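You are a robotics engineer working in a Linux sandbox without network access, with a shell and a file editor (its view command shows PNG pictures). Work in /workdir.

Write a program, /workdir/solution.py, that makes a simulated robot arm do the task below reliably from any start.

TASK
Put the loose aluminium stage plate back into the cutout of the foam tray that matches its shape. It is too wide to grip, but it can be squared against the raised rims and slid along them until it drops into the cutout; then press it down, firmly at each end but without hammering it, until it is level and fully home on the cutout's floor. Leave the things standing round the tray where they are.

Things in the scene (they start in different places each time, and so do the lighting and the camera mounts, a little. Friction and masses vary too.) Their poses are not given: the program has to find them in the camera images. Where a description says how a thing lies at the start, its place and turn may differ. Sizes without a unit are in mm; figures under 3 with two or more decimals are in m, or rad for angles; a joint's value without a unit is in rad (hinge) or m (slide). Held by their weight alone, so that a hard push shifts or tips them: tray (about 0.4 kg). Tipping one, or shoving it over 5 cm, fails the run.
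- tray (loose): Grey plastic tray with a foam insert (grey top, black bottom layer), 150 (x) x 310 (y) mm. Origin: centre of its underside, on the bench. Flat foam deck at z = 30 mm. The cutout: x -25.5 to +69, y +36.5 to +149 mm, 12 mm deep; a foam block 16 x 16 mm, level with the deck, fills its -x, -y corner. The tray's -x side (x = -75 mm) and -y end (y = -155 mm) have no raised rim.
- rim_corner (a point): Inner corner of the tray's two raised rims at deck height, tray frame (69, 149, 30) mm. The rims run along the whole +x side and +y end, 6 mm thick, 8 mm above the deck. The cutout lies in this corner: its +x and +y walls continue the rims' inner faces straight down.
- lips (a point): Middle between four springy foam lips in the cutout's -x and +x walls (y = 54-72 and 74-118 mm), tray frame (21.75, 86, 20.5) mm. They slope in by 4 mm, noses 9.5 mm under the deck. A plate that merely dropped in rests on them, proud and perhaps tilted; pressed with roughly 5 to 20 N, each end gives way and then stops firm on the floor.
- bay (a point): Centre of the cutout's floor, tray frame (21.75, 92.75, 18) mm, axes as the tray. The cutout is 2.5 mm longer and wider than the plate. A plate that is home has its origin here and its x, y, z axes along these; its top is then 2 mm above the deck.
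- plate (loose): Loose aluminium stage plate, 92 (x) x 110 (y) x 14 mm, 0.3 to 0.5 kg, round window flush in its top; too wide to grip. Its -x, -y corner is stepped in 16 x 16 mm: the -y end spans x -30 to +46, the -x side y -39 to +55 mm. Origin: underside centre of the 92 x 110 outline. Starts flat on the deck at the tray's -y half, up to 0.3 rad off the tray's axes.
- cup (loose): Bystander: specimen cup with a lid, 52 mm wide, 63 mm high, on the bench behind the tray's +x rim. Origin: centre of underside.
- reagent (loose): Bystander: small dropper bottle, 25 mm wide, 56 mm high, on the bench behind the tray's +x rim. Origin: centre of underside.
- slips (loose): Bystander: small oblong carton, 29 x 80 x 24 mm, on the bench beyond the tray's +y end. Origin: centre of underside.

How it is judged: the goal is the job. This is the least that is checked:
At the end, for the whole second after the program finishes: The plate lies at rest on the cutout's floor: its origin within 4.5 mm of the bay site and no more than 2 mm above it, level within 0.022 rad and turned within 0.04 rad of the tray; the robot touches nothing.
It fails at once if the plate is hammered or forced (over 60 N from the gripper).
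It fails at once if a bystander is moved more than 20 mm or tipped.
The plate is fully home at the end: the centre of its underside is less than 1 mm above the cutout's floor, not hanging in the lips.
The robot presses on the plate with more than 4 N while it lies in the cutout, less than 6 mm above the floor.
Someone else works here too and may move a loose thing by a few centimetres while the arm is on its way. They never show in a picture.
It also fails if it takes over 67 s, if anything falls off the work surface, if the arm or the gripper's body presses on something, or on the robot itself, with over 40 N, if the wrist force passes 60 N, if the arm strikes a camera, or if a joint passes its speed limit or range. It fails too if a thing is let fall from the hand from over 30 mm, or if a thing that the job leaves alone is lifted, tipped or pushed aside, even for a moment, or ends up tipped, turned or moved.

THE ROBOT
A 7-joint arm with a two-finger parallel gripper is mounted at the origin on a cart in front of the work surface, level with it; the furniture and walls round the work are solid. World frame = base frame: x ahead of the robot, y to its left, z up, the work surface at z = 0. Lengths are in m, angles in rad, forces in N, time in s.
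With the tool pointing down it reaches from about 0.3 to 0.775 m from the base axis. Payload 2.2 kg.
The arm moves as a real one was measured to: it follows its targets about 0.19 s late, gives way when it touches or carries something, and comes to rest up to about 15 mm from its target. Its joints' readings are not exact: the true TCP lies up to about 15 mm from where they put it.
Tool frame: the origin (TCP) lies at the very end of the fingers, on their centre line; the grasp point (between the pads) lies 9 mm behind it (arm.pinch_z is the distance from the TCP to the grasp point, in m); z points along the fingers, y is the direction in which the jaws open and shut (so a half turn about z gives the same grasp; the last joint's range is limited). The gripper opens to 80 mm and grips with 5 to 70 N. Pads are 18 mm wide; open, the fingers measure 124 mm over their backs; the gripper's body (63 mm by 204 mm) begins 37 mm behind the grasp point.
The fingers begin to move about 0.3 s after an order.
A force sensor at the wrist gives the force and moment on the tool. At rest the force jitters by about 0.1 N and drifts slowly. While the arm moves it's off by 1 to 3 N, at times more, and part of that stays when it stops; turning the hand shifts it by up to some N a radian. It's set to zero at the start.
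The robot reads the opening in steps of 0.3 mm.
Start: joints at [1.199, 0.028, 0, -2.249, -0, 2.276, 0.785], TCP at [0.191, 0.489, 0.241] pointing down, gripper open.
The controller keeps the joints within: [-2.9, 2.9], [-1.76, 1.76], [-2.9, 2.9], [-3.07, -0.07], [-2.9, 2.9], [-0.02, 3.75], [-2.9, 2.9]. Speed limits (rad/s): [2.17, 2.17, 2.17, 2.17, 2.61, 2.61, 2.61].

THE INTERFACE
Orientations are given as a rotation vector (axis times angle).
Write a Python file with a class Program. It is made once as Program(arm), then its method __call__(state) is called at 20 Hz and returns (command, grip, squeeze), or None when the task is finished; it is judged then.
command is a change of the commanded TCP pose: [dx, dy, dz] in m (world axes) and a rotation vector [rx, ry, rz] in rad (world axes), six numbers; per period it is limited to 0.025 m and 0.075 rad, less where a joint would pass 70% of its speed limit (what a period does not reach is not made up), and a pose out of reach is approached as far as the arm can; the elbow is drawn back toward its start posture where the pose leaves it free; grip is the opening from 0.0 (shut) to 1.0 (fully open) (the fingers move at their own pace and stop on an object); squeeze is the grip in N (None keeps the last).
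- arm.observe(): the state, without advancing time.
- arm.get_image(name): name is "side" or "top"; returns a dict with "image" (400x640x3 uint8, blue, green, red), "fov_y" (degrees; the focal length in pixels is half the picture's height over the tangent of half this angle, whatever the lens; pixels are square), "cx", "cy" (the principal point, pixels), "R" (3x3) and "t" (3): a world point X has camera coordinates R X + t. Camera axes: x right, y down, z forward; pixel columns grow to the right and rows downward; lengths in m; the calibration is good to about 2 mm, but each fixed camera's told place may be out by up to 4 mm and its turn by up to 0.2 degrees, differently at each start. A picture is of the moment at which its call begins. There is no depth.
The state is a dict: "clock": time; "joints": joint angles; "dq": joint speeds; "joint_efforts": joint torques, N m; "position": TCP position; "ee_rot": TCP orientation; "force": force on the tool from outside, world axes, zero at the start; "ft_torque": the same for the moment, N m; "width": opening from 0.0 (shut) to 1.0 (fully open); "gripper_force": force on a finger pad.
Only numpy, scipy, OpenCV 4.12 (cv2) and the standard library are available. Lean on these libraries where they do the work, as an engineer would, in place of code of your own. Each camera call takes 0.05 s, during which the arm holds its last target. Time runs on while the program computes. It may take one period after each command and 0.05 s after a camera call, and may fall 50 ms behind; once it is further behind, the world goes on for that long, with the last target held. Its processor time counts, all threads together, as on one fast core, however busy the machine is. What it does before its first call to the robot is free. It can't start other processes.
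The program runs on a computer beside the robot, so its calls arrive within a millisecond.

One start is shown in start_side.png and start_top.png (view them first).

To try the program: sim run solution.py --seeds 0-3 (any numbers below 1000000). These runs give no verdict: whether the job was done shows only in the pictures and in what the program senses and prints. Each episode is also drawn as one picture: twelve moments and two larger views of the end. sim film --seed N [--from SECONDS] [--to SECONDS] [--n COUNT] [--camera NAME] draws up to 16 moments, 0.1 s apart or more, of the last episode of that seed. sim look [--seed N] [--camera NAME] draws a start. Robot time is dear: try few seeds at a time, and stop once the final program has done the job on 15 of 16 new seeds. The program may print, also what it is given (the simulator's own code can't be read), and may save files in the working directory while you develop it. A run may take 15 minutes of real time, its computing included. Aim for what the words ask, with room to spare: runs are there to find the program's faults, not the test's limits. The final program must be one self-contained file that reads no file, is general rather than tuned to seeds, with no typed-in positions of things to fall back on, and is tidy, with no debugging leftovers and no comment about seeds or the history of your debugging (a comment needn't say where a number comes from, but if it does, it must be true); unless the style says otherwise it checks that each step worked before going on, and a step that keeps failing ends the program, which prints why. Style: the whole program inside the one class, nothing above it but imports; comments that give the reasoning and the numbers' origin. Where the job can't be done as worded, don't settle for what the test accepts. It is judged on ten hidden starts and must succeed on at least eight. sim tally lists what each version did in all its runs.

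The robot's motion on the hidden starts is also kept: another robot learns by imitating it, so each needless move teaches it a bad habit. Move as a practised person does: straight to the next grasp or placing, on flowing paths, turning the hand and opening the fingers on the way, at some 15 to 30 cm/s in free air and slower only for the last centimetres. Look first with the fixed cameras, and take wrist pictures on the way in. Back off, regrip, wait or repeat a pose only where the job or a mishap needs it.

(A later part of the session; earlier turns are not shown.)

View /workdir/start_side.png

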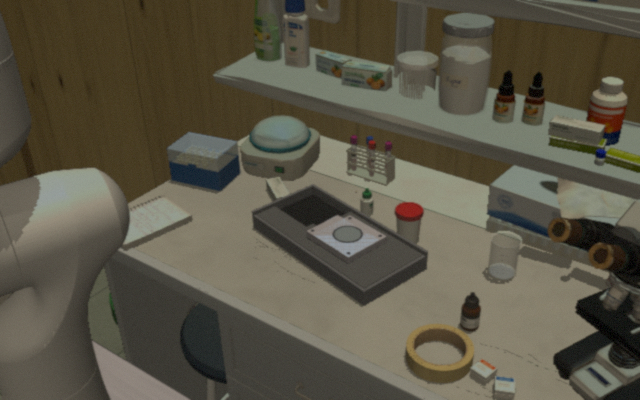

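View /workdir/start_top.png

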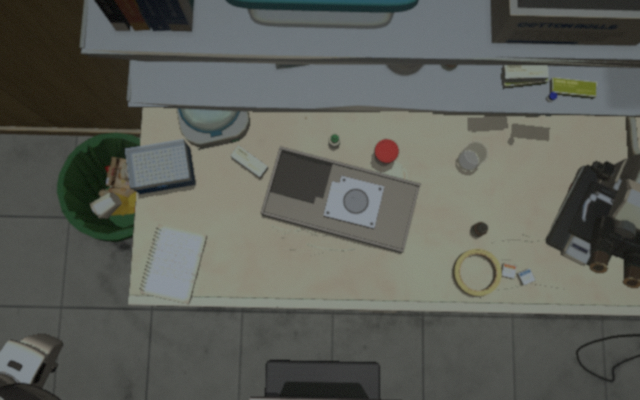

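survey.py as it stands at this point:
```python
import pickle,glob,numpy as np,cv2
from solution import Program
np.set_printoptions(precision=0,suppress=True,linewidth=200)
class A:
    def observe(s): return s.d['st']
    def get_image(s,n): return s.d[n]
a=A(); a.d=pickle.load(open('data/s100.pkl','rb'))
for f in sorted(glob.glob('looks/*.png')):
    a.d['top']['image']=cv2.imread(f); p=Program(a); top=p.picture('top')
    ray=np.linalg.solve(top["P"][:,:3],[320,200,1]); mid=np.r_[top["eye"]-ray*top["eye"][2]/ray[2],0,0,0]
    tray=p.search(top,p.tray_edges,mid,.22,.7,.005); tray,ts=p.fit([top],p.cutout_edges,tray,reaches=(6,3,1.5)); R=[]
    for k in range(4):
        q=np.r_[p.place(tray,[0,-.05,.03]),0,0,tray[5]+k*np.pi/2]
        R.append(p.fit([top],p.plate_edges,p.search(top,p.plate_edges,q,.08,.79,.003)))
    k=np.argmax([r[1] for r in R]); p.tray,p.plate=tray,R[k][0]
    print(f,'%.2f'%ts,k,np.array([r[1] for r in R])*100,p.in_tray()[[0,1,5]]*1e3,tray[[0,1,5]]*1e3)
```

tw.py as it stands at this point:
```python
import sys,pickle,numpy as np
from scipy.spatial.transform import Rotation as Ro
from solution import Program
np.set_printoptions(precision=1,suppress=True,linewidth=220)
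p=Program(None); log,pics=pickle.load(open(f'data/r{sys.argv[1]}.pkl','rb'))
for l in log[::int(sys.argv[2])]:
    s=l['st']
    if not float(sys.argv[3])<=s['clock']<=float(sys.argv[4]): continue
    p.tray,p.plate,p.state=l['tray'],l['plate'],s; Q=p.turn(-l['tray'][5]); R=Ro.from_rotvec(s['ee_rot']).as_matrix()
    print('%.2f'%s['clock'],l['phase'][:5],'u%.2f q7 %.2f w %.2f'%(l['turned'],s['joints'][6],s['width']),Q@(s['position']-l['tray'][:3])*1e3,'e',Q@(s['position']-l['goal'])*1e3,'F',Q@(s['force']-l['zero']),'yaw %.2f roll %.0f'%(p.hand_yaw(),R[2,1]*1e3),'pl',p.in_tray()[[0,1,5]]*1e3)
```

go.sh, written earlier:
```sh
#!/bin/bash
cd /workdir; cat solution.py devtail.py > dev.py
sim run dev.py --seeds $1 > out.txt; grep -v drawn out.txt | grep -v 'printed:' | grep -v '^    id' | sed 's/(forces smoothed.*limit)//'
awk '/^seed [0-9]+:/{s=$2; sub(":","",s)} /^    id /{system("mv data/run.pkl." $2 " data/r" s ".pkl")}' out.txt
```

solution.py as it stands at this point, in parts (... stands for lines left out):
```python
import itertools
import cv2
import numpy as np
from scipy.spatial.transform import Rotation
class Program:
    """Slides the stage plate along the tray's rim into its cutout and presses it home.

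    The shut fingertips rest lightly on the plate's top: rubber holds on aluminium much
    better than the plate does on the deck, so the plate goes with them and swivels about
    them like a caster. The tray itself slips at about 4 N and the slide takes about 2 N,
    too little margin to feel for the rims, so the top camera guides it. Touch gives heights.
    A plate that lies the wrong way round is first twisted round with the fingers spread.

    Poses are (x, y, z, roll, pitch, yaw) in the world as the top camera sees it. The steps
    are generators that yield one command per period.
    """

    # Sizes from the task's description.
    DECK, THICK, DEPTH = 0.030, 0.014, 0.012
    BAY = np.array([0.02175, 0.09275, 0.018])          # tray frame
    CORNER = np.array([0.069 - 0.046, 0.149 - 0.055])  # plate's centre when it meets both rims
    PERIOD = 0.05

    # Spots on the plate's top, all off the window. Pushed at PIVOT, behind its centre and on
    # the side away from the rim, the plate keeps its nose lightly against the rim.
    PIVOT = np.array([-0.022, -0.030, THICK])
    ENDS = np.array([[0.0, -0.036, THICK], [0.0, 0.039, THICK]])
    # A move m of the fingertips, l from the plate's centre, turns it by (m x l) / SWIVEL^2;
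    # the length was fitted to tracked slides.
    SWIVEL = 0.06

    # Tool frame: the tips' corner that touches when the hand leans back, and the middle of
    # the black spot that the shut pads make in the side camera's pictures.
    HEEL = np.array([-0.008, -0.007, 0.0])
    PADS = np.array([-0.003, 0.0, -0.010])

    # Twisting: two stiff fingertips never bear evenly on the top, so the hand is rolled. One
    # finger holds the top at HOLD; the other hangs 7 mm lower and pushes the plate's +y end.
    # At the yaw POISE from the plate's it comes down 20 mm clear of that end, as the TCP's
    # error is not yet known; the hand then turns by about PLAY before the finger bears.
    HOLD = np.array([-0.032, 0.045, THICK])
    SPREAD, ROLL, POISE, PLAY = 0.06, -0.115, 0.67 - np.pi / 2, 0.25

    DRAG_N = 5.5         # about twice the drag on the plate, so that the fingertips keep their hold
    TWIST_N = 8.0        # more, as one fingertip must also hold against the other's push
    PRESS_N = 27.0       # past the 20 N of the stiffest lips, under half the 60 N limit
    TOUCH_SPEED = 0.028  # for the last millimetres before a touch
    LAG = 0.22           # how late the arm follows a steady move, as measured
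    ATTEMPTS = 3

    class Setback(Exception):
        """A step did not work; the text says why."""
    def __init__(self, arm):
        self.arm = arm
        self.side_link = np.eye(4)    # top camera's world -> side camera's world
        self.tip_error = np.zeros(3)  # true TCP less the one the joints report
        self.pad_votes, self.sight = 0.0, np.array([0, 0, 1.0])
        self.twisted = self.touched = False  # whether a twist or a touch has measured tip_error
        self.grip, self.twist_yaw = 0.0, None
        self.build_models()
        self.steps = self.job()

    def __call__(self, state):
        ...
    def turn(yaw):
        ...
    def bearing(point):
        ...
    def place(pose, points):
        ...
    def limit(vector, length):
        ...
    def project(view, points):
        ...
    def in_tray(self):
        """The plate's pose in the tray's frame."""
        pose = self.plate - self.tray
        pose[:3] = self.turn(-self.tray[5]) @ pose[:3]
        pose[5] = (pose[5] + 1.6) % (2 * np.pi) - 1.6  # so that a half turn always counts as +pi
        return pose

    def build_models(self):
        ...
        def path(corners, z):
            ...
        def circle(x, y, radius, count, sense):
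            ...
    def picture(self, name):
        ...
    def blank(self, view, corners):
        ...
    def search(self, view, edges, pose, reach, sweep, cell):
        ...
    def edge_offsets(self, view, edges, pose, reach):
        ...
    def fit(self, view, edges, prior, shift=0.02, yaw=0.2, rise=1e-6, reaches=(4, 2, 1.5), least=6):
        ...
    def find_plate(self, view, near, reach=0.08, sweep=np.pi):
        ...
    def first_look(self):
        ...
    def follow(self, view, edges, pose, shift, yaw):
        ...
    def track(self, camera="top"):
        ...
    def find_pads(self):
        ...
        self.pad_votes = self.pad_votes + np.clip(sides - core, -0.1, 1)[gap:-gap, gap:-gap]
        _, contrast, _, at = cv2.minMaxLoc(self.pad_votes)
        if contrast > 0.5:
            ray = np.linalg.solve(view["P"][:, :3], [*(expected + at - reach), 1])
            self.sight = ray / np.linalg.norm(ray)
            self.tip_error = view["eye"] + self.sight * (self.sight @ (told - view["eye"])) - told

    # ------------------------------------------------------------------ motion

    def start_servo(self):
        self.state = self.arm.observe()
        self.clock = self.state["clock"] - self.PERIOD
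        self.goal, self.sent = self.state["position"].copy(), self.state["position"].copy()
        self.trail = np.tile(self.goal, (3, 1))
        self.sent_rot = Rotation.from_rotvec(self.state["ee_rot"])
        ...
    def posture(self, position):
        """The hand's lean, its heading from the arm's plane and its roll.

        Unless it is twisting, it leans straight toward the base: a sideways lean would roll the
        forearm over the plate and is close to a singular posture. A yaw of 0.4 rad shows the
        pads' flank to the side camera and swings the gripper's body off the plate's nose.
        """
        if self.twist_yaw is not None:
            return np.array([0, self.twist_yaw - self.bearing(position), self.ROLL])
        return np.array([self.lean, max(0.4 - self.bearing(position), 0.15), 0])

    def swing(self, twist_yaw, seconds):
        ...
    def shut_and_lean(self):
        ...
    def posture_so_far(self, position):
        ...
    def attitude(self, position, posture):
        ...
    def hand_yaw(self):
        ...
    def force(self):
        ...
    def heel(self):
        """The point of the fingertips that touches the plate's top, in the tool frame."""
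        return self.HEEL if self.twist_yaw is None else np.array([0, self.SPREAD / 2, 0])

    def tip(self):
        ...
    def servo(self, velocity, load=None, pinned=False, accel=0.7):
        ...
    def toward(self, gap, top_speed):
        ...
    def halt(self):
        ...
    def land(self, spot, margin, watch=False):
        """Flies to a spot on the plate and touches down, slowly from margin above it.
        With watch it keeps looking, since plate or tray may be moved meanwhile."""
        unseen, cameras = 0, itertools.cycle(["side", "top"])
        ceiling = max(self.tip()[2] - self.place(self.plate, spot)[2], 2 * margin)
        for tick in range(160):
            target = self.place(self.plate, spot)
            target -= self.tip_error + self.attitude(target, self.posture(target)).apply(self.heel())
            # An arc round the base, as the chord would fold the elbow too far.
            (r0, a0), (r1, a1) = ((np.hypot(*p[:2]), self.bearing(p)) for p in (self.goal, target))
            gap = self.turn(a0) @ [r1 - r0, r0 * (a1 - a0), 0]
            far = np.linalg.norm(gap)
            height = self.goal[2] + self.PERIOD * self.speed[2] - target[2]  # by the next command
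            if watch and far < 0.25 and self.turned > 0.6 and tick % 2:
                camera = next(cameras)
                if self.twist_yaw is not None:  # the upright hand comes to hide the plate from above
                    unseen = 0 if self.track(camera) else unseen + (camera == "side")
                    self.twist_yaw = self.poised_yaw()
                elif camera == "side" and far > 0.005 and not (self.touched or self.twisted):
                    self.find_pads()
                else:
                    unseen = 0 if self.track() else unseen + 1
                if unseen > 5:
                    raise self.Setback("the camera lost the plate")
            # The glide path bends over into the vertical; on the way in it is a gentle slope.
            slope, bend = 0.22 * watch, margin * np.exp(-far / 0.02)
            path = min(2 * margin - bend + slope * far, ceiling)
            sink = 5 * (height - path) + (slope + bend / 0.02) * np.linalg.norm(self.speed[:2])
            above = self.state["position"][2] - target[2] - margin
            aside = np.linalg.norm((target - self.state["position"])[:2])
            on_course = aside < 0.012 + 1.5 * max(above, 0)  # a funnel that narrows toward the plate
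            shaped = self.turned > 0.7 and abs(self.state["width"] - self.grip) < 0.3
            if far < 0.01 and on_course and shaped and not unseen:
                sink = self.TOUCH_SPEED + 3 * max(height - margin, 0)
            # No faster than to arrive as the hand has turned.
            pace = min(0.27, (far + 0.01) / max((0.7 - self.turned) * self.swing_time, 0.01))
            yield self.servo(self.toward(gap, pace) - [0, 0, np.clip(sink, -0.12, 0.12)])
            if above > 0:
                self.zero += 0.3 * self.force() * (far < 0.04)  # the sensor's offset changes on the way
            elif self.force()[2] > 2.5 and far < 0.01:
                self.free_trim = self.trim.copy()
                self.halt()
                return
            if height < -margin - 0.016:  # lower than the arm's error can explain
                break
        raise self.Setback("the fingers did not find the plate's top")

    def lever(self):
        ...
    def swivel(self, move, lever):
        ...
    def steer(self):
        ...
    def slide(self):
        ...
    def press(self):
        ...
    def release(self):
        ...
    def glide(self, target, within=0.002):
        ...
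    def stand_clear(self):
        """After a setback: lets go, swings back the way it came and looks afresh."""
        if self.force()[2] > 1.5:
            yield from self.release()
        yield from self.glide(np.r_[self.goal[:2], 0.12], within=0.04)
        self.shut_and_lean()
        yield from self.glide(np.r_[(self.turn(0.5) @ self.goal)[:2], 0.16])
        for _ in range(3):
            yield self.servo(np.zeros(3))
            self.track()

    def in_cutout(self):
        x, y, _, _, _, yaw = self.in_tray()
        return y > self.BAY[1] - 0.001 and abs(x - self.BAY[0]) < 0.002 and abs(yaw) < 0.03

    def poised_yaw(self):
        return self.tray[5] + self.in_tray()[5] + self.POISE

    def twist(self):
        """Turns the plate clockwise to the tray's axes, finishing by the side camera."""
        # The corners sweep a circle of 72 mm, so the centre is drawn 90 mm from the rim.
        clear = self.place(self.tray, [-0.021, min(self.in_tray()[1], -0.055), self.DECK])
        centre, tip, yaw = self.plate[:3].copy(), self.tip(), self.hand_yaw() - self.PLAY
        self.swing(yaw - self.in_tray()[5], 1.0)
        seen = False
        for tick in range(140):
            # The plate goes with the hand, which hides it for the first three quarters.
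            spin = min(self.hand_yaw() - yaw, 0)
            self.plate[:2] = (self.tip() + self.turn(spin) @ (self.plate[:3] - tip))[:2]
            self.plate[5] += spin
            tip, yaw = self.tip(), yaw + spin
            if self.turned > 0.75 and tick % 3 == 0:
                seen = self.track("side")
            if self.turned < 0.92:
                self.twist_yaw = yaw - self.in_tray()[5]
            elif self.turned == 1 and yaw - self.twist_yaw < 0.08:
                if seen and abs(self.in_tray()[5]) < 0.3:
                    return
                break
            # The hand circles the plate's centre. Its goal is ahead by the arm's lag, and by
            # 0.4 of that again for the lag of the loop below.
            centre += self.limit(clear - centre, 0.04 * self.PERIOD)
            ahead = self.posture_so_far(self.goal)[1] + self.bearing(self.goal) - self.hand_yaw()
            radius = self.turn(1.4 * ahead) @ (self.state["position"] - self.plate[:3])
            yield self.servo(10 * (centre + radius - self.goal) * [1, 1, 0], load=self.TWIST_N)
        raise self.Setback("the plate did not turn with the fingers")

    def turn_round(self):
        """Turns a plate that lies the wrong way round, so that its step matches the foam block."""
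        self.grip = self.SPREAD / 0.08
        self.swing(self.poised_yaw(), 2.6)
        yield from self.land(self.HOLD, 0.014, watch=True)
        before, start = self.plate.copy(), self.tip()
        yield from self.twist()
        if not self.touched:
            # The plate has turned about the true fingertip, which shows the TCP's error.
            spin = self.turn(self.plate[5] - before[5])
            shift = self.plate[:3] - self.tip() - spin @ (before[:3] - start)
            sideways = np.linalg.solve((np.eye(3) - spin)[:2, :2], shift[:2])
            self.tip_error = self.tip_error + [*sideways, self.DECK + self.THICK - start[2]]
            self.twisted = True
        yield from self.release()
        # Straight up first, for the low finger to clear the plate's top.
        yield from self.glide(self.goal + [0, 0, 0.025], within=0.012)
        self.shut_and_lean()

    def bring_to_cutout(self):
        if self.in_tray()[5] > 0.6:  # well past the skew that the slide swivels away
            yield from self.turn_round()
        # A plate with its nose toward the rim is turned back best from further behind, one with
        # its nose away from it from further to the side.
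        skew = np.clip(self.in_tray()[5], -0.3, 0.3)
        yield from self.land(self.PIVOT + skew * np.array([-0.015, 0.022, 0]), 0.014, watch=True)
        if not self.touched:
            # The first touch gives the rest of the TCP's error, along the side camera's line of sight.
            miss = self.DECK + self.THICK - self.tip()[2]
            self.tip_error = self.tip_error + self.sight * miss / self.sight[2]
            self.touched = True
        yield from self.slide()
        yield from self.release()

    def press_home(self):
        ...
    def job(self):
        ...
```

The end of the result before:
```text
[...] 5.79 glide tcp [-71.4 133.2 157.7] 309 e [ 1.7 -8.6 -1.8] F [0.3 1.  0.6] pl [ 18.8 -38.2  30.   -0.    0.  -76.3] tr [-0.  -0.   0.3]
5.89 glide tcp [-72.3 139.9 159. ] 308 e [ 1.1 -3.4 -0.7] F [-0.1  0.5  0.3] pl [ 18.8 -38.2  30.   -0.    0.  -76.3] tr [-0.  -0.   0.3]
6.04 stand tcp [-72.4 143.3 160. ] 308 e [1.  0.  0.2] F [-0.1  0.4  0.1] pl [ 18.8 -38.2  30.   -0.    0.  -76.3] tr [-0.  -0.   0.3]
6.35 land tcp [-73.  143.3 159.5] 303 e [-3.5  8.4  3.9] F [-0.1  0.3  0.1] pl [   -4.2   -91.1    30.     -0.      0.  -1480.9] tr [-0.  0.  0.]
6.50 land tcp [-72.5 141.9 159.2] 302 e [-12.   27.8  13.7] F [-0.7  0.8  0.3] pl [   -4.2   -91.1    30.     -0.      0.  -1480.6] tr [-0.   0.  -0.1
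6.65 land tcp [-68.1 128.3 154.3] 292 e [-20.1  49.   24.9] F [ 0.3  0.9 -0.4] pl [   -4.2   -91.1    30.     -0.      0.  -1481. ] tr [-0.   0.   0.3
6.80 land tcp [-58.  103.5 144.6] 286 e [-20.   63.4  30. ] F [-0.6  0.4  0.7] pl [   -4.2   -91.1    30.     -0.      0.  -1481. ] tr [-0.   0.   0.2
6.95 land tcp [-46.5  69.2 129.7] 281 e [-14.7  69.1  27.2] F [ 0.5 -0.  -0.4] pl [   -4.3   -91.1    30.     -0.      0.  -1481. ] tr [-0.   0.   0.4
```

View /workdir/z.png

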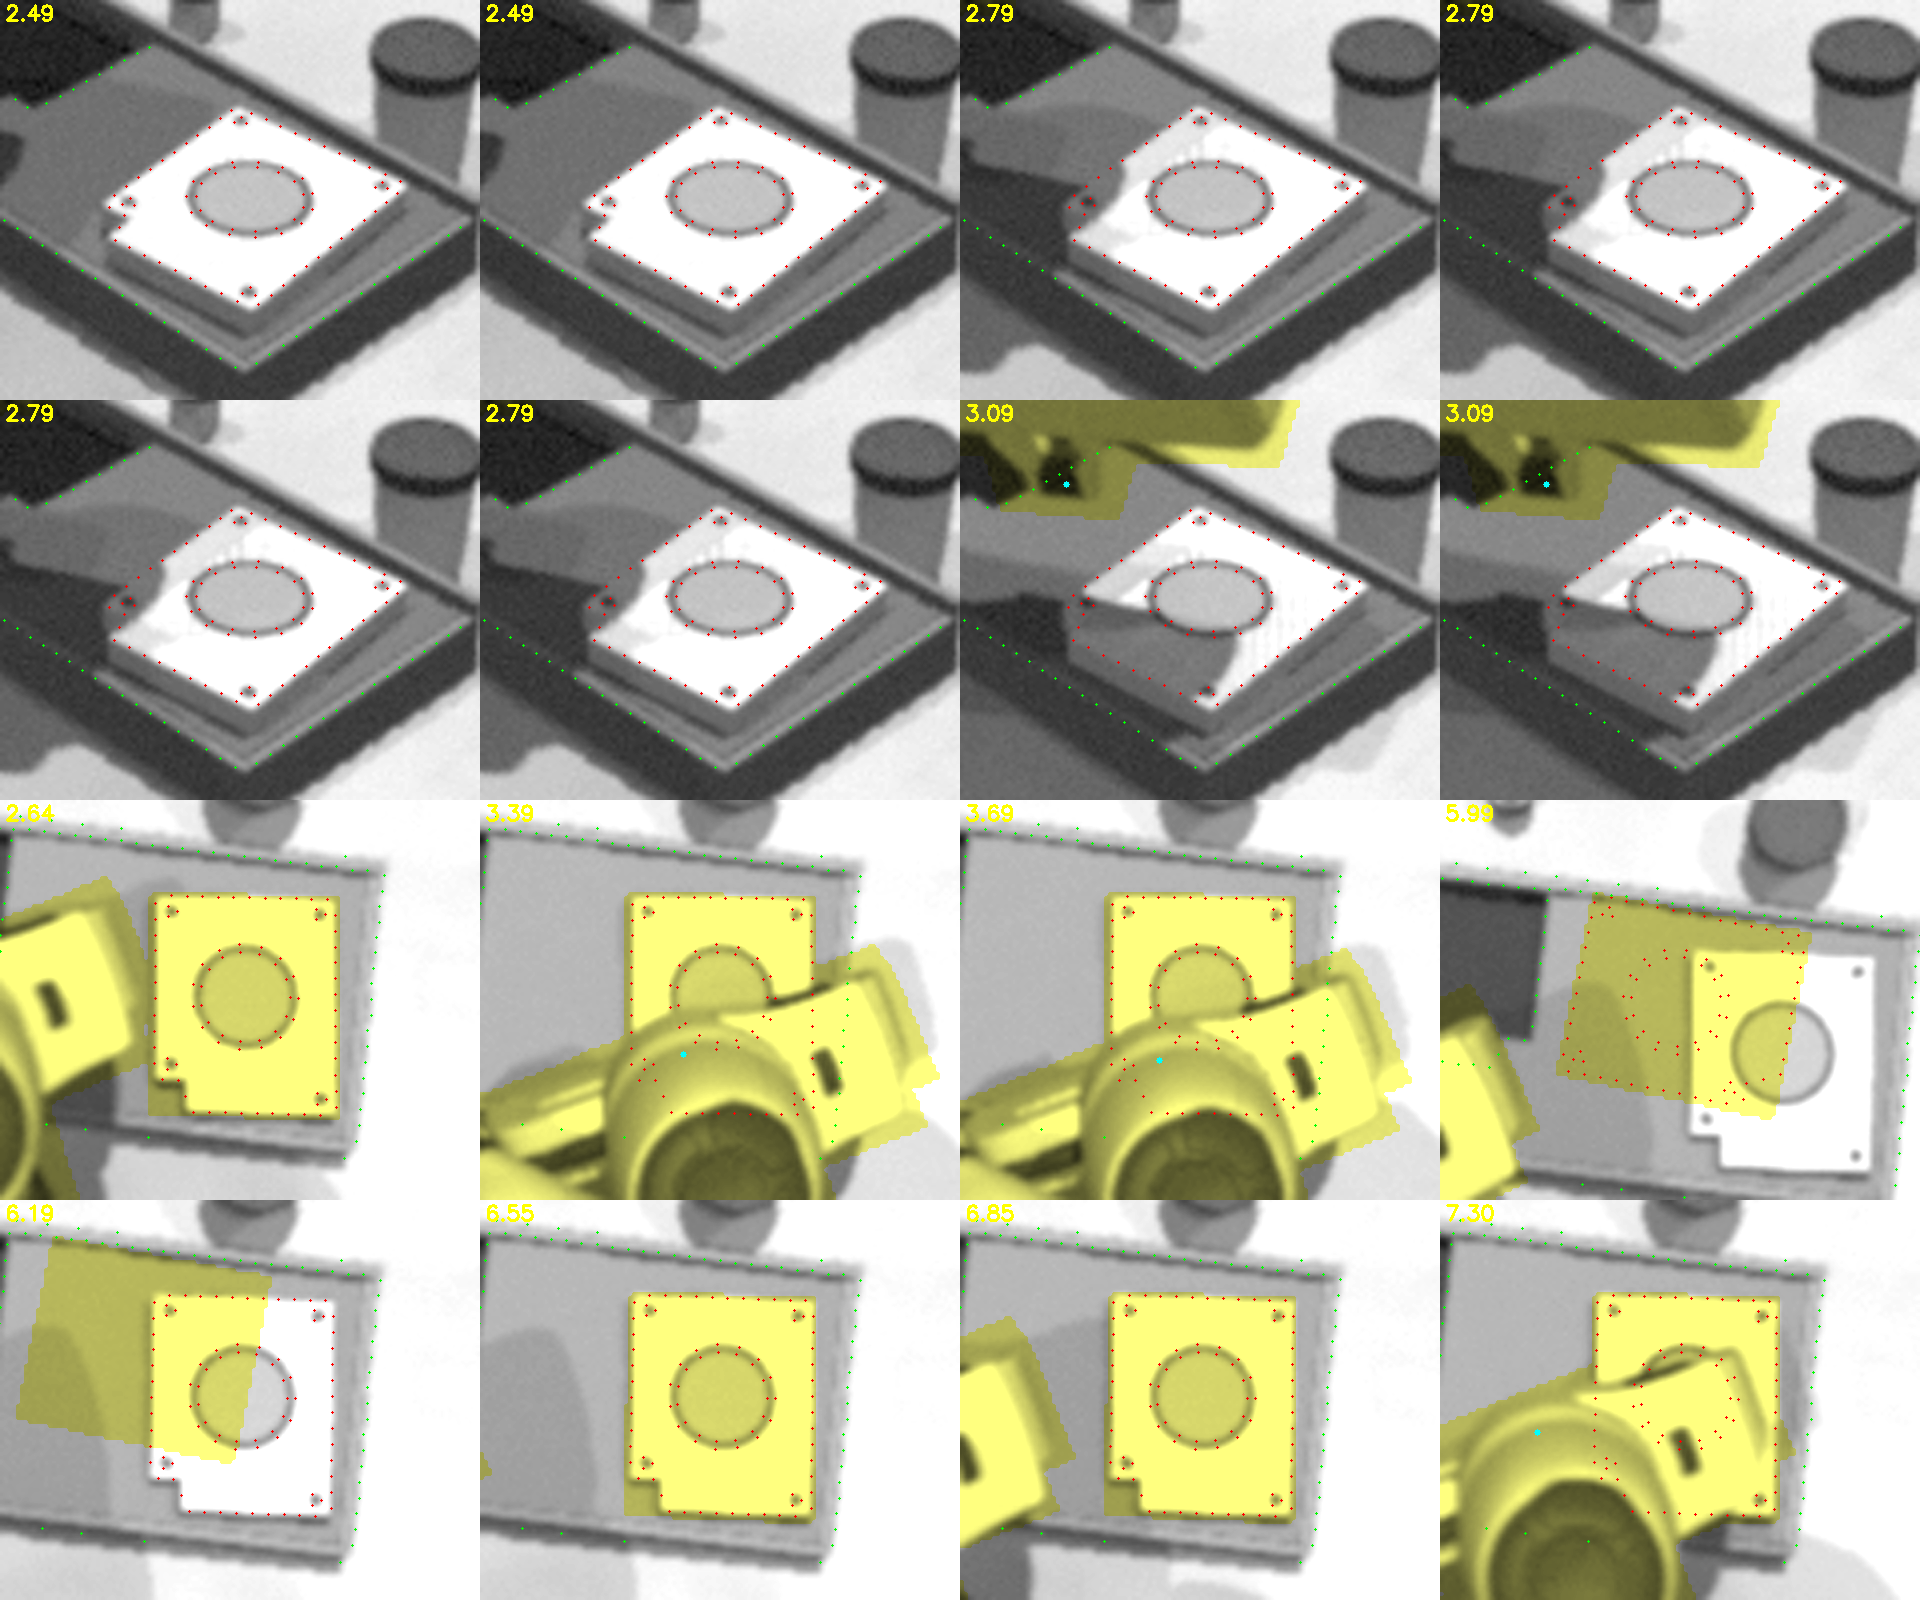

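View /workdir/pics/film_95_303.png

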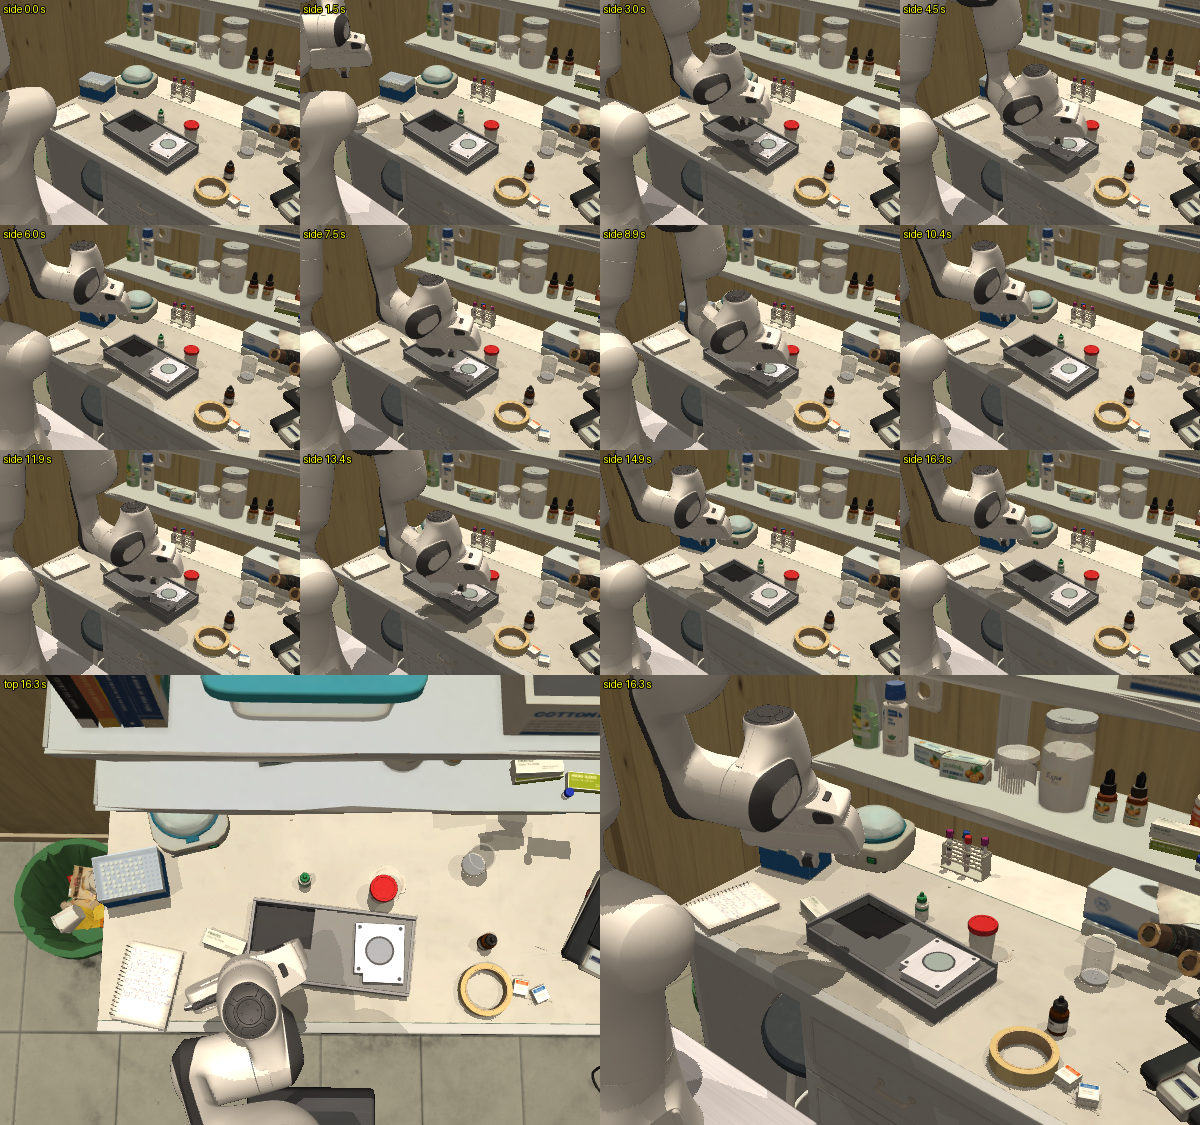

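```bash
cd /workdir && mkdir -p old && mv looks/* old/; for s in $(seq 400 479); do f=$(sim look --seed $s --camera top | awk '{print $2}'); mv $f looks/$s.png; done; sed -i 's/p.fit(\[top\]/p.fit(top/g' survey.py; python3 survey.py > sv.txt; awk '{print $3}' sv.txt | sort | uniq -c; awk '$3!=0 || $2<0.6' sv.txt
```

```bash
cd /workdir && python3 - <<'E'
s=open('solution.py').read()
def rep(a,b):
    global s
    assert s.count(a)==1,a
    s=s.replace(a,b)
def between(a,b,new):
    global s
    i=s.index(a); j=s.index(b,i); s=s[:i]+new+s[j:]
rep("    A plate that lies the wrong way round is first twisted round with the fingers spread.\n",
    "    A plate that lies a quarter or half turn off is first twisted round with spread fingers.\n")
rep("""    SWIVEL = 0.06
""","""    SWIVEL = 0.06
    MAX_SKEW = 0.55  # between the 0.3 rad that the slide swivels away and a quarter turn
""")
between("    # Twisting: two","    DRAG_N",'''    # Twisting: two stiff fingertips never bear evenly on the top, so the hand is rolled. One
    # finger holds the top at HOLD; the other hangs 7 mm lower and pushes that end of the plate,
    # which keeps away from the rim. At the yaw POISE from the plate's it comes down 15 mm clear,
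    # as the TCP's error is not yet measured; the hand then turns by PLAY before it bears.
    # The figures are for a clockwise twist (sense 1); sense -1 is its mirror image, except that
    # the stepped end is shorter.
    HOLD = {1: np.array([-0.029, 0.042, THICK]), -1: np.array([-0.019, -0.042, THICK])}
    SPREAD, ROLL, POISE, PLAY = 0.054, -0.125, 0.70 - np.pi / 2, 0.3

''')
between("        self.side_link = np.eye(4)","        self.build_models()",'''        self.side_link = np.eye(4)  # top camera's world -> side camera's world
        # The true TCP less the reported one. It starts from this arm's mean error over the
        # bench, as measured, and is measured anew by the pads or the twist, and the first touch.
        self.tip_error = np.array([-0.003, 0.006, -0.003])
        self.pad_votes, self.sight = 0.0, np.array([0, 0, 1.0])
        self.last_twist, self.touched = None, False
        self.grip, self.twist_yaw, self.sense = 0.0, None, 1
''')
rep("(pose[5] + 1.6) % (2 * np.pi) - 1.6  # so that a half turn always counts as +pi","(pose[5] + 2.3) % (2 * np.pi) - 2.3  # a half turn always counts as +pi")
rep("self.bearing(position), self.ROLL])","self.bearing(position), self.sense * self.ROLL])")
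rep("np.array([0, self.SPREAD / 2, 0])","np.array([0, self.sense * self.SPREAD / 2, 0])")
rep("""    # ------------------------------------------------------------------ motion
""",'''    def learn_from_twist(self):
        """The plate has turned about the true fingertip, so where it now lies shows the TCP's error."""
        before, start, stop = self.last_twist
        spin = self.turn(self.plate[5] - before[5])
        shift = self.plate[:3] - stop - spin @ (before[:3] - start)
        self.tip_error[:2] = np.linalg.solve((np.eye(3) - spin)[:2, :2], shift[:2])

    # ------------------------------------------------------------------ motion
''')
rep("not (self.touched or self.twisted)","not (self.touched or self.last_twist)")
rep("""                    unseen = 0 if self.track() else unseen + 1
                if unseen""","""                    unseen = 0 if self.track() else unseen + 1
                    if self.last_twist and not self.touched:
                        self.learn_from_twist()
                if unseen""")
rep("self.in_tray()[5] + self.POISE","self.in_tray()[5] + self.sense * self.POISE")
between("    def twist(self)","            # The hand circles",'''    def twist(self):
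        """Turns the plate about its centre until it lies along the tray."""
        # The corners sweep a circle of 72 mm, so the centre is drawn 90 mm from the rim.
        clear = self.place(self.tray, [-0.021, min(self.in_tray()[1], -0.055), self.DECK])
        centre, tip, yaw = self.plate[:3].copy(), self.tip(), self.hand_yaw() - self.sense * self.PLAY
        self.swing(yaw - self.in_tray()[5], 2.2)
        for tick in range(140):
            # Once the low finger bears, the plate goes with the hand.
            spin = self.sense * min(self.sense * (self.hand_yaw() - yaw), 0)
            self.plate[:2] = (self.tip() + self.turn(spin) @ (self.plate[:3] - tip))[:2]
            self.plate[5] += spin
            tip, yaw = self.tip(), yaw + spin
            # The hand hides the plate, but a clockwise twist ends in the side camera's sight.
            if self.sense > 0 and self.turned > 0.75 and tick % 3 == 0:
                self.track("side")
            if self.turned < 0.92:
                self.twist_yaw = yaw - self.in_tray()[5]
            elif self.turned == 1 and self.sense * (yaw - self.twist_yaw) < 0.08:
                return
''')
rep("0.04 * self.PERIOD","0.06 * self.PERIOD")
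rep('"the plate did not turn with the fingers"','"the hand did not finish the twist"')
between("    def turn_round","        yield from self.release()\n        # Straight",'''    def turn_round(self):
        """Turns a plate that lies the wrong way, so that its step will match the foam block."""
        self.grip, self.sense = self.SPREAD / 0.08, 1 if self.in_tray()[5] > 0 else -1
        self.swing(self.poised_yaw(), 2.6)
        yield from self.land(self.HOLD[self.sense], 0.014, watch=True)
        before, start = self.plate.copy(), self.tip() - self.tip_error
        yield from self.twist()
        self.last_twist = before, start, self.tip() - self.tip_error
''')
rep("        if self.in_tray()[5] > 0.6:  # well past the skew that the slide swivels away\n","        if abs(self.in_tray()[5]) > self.MAX_SKEW:\n")
rep("""            self.touched = True
""","""            self.touched = True
        if abs(self.in_tray()[5]) > self.MAX_SKEW:
            raise self.Setback("the plate does not lie along the tray")
""")
rep("""        if self.force()[2] > 1.5:
            yield from self.release()
        yield from self.glide(np.r_""","""        self.last_twist = None
        if self.force()[2] > 1.5:
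            yield from self.release()
        yield from self.glide(np.r_""")
open('solution.py','w').write(s)
E
./go.sh 303 | cut -c1-300; python3 tw.py 303 3 3 10
```

```text
     70 0
     10 2
looks/401.png 1.00 2 [45. 46. 99. 46.] [   7.  -46. 3100.] [548. -75. 163.]
looks/402.png 1.00 2 [ 49.  27. 100.  47.] [  -9.  -33. 3234.] [ 499.  -90. -140.]
looks/406.png 0.95 2 [ 40.  43. 100.  48.] [   2.  -64. 3236.] [519.   9.  11.]
looks/407.png 0.16 0 [10.  7.  7.  8.] [ 11. -44.  17.] [680. 157.  33.]
looks/410.png 1.00 2 [49. 48. 96. 54.] [ -16.  -52. 3126.] [457. -62.   9.]
looks/417.png 0.92 2 [ 51.  44. 100.  44.] [  -6.  -45. 2936.] [497. -86. -62.]
looks/418.png 1.00 2 [ 35.  40. 100.  48.] [  -8.  -55. 3054.] [ 529.  -69. -100.]
looks/438.png 1.00 2 [ 36.  40. 100.  49.] [ -12.  -38. 3187.] [458. -70. 212.]
looks/442.png 1.00 2 [ 49.  41. 100.  52.] [  -3.  -43. 2903.] [441. -80. -77.]
looks/450.png 0.51 0 [100.  48.  51.  47.] [ -11.  -67. -145.] [ 466.   -2. -200.]
looks/461.png 0.53 0 [100.  46.  43.  32.] [ -6. -63. 193.] [558. -76. -11.]
looks/463.png 1.00 2 [41. 27. 99. 48.] [  -7.  -78. 3133.] [535. -20. 224.]
looks/465.png 1.00 2 [35. 46. 98. 32.] [  -9.  -64. 3161.] [534. -59. -18.]
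looks/467.png 0.49 0 [99. 40. 48. 43.] [ -5. -57. -31.] [491.   8. -33.]
```

```text
seed 303: ran (21.85 s, 0.15 s of it while the program computed)
  peaks : {'wrist_N': 28.04, 'joint_speed': 0.37}
    The plate is home.
    VERDICT [ 0.1  0.7  0.8  3.8 -0.4  3.6] 0.99 t 18.4 sidetray [-0.2 -0.8  1.8]
    tray0 [ 496.9  -17.5 -121.2] plate shift [ 0.3 -0.4  3. ] moved [-0.   0.2  0.3] end [21.8 93.5  3.6] tiperr [-0.2  6.  -3.1] 0.0 maxtrim [2.4 2.9 4.8] depth [13.3 13.2] final [0.] q4 -2.64
1 run
3.15 land u1.00 q7 0.89 w 0.68 [-53.3 -65.6  83.5] e [ 6.  33.9 21.2] F [-1.   0.1 -0.2] yaw -0.71 roll -120 pl [   -6.1   -91.3 -1467. ]
3.35 land u1.00 q7 0.75 w 0.68 [-61.6 -98.2  68.9] e [-0.5  5.5 13.5] F [-0.7 -0.3  0.2] yaw -0.72 roll -125 pl [   -6.5   -90.9 -1465. ]
3.60 land u1.00 q7 0.71 w 0.68 [ -66.8 -102.    55.6] e [-5.6  2.6  7.2] F [-0.   0.3  0.2] yaw -0.71 roll -120 pl [   -6.5   -90.6 -1468.9]
3.80 land u1.00 q7 0.70 w 0.68 [ -67.  -100.5   51.1] e [-5.7  3.8  8.4] F [ 0.1  0.6 -0.1] yaw -0.72 roll -122 pl [   -6.1   -91.3 -1461.5]
4.05 land u1.00 q7 0.67 w 0.68 [ -66.6 -104.1   44.7] e [-5.1  0.   8.9] F [-0.8  0.4  0.4] yaw -0.71 roll -123 pl [   -6.    -91.5 -1463.8]
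4.20 twist u0.07 q7 0.66 w 0.68 [ -64.8 -104.3   43.2] e [7.7 0.8 0. ] F [-2.7 -0.3  7.6] yaw -0.71 roll -128 pl [   -4.5   -91.2 -1463.8]
4.35 twist u0.14 q7 0.64 w 0.68 [ -64.6 -104.4   42.9] e [14.3  3.1 -0.3] F [ 0.2  1.4 10.4] yaw -0.71 roll -134 pl [   -4.6   -91.2 -1463.8]
4.50 twist u0.20 q7 0.60 w 0.68 [ -65.7 -106.1   42.8] e [12.7  5.5 -0.4] F [1.9 2.1 7.9] yaw -0.67 roll -138 pl [   -6.4   -92.5 -1463.8]
4.65 twist u0.27 q7 0.53 w 0.68 [ -66.8 -111.6   42.8] e [ 8.9  4.4 -0.4] F [1.4 2.5 8.5] yaw -0.61 roll -138 pl [   -9.    -97.1 -1463.8]
4.80 twist u0.34 q7 0.46 w 0.68 [ -66.5 -116.4   43. ] e [ 5.2  3.3 -0.2] F [1.7 1.  7.8] yaw -0.50 roll -128 pl [  -11.2  -100.7 -1463.8]
4.95 twist u0.41 q7 0.38 w 0.68 [ -65.6 -118.9   43.3] e [1.4 4.6 0.1] F [1.9 0.6 4.7] yaw -0.37 roll -119 pl [  -13.1  -100.  -1421.5]
5.10 twist u0.48 q7 0.27 w 0.68 [ -64.6 -120.8   43.3] e [-3.3 10.2  0.1] F [2.  1.4 5.9] yaw -0.22 roll -114 pl [  -14.9   -93.3 -1265.7]
5.25 twist u0.55 q7 0.15 w 0.68 [ -62.3 -125.7   43.4] e [-8.3 12.7  0.1] F [1.2 1.2 6.9] yaw -0.05 roll -109 pl [  -17.1   -89.5 -1096.5]
5.40 twist u0.61 q7 0.02 w 0.68 [ -58.8 -133.9   43.4] e [-13.2  10.7   0.2] F [0.7 0.9 5.8] yaw 0.13 roll -105 pl [ -19.6  -89.6 -920.6]
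5.55 twist u0.68 q7 -0.10 w 0.68 [ -51.5 -140.6   43.5] e [-15.    8.5   0.2] F [0.4 0.9 7.4] yaw 0.31 roll -102 pl [ -19.9  -89.3 -742.2]
5.70 twist u0.75 q7 -0.22 w 0.68 [ -42.5 -144.8   43.6] e [-14.7   7.1   0.3] F [-0.1  0.5  7.9] yaw 0.48 roll -99 pl [ -19.4  -88.  -567.5]
5.85 twist u0.82 q7 -0.33 w 0.68 [ -33.4 -147.5   43.7] e [-13.2   5.8   0.5] F [0.1 0.5 8.5] yaw 0.64 roll -96 pl [ -18.9  -87.  -404.8]
6.00 twist u0.89 q7 -0.42 w 0.68 [ -25.3 -149.2   43.8] e [-10.9   4.5   0.5] F [0.3 0.4 8.2] yaw 0.79 roll -95 pl [ -18.8  -86.7 -262.6]
6.15 twist u0.95 q7 -0.50 w 0.68 [ -18.7 -150.2   43.8] e [-7.8  3.6  0.6] F [0.3 1.2 8.4] yaw 0.90 roll -94 pl [ -18.7  -86.9 -148.5]
6.30 twist u1.00 q7 -0.56 w 0.68 [ -14.1 -150.8   43.8] e [-3.9  3.3  0.6] F [0.3 1.6 8.7] yaw 0.98 roll -94 pl [-18.7 -87.4 -69.8]
6.45 relea u1.00 q7 -0.59 w 0.68 [ -13.  -151.2   43.9] e [ 0.3 -0.2 -4.2] F [2.6 1.3 6.1] yaw 1.02 roll -95 pl [-18.8 -87.5 -52.9]
6.60 glide u1.00 q7 -0.61 w 0.68 [ -13.7 -150.6   44.5] e [ -0.4   0.3 -16.3] F [ 1.1 -0.1 -0.8] yaw 1.04 roll -107 pl [-18.8 -87.5 -52.9]
6.75 land u0.08 q7 -0.61 w 0.68 [ -11.9 -149.6   49. ] e [  3.   -1.6 -21.2] F [ 1.2  0.5 -0.8] yaw 1.04 roll -114 pl [-18.8 -87.5 -52.9]
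6.90 land u0.21 q7 -0.61 w 0.68 [  -9.  -149.2   61. ] e [  9.4  -7.8 -10.8] F [1.7 0.1 0.3] yaw 1.04 roll -109 pl [-18.8 -87.5 -52.9]
7.05 land u0.33 q7 -0.59 w 0.65 [ -11.8 -146.1   70.2] e [ 10.3 -11.1  -0.6] F [0.9 0.1 0.4] yaw 1.03 roll -96 pl [-18.8 -87.5 -52.9]
7.20 land u0.46 q7 -0.53 w 0.48 [ -16.2 -139.7   70.7] e [  9.3 -10.6   3.2] F [ 0.2  0.1 -0.2] yaw 0.97 roll -52 pl [-18.8 -87.5 -52.9]
7.35 land u0.58 q7 -0.44 w 0.30 [ -19.9 -130.8   64.5] e [ 7.2 -4.3 -0.7] F [-0.3  0.2 -0.5] yaw 0.88 roll 12 pl [-18.8 -87.5 -52.9]
7.55 land u0.71 q7 -0.31 w 0.05 [ -24.9 -124.5   58.5] e [ 3.   1.7 -6.1] F [-0.4 -0.3 -0.3] yaw 0.73 roll 91 pl [-16.7 -89.8 -44.6]
7.80 land u0.83 q7 -0.21 w 0.01 [ -27.1 -127.3   60.4] e [1.2 0.3 3.1] F [0.  0.4 0.1] yaw 0.59 roll 144 pl [-16.6 -89.8 -46.2]
8.00 land u0.96 q7 -0.16 w 0.01 [ -28.4 -131.5   62.2] e [-0.2 -3.7 10.4] F [-0.2 -0.6 -0.1] yaw 0.51 roll 174 pl [-16.6 -89.8 -45. ]
8.25 land u1.00 q7 -0.11 w 0.01 [ -31.1 -129.4   56.1] e [-2.8 -1.5 11.3] F [-0.1 -0.1  0.4] yaw 0.46 roll 188 pl [-16.6 -89.7 -44. ]
8.45 slide u1.00 q7 -0.09 w 0.01 [ -31.1 -128.7   50.2] e [-0.4 -0.5  0. ] F [-1.8 -0.2  6.6] yaw 0.44 roll 193 pl [-16.6 -89.8 -43.5]
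8.70 slide u1.00 q7 -0.08 w 0.01 [ -29.3 -127.6   50.4] e [-6.4 -8.1  0.2] F [-2.  -1.5  4.3] yaw 0.43 roll 193 pl [-15.5 -89.6 -31.7]
8.90 slide u1.00 q7 -0.06 w 0.01 [ -21.4 -119.9   50.4] e [-6.  -8.6  0.2] F [-1.6 -1.3  4.7] yaw 0.43 roll 192 pl [ -7.1 -81.  -19.7]
9.15 slide u1.00 q7 -0.03 w 0.01 [ -12.9 -111.1   50.5] e [-7.1 -9.6  0.3] F [-1.5 -1.4  4.7] yaw 0.43 roll 192 pl [  0.2 -73.6 -22.5]
9.35 slide u1.00 q7 -0.02 w 0.01 [  -7.1 -105.4   50.5] e [ -8.5 -10.7   0.3] F [-1.1 -2.1  5.2] yaw 0.42 roll 187 pl [  7.2 -66.3 -13.6]
9.60 slide u1.00 q7 0.01 w 0.01 [  1.6 -95.8  50.3] e [-4.1 -6.1  0.2] F [-1.5 -1.8  5.4] yaw 0.42 roll 174 pl [ 14.5 -58.4 -18.9]
9.80 slide u1.00 q7 0.02 w 0.01 [  5.1 -91.8  50.3] e [ -2.  -12.6   0.1] F [-0.5 -2.3  5.1] yaw 0.42 roll 172 pl [ 19.7 -52.4 -13.4]
```

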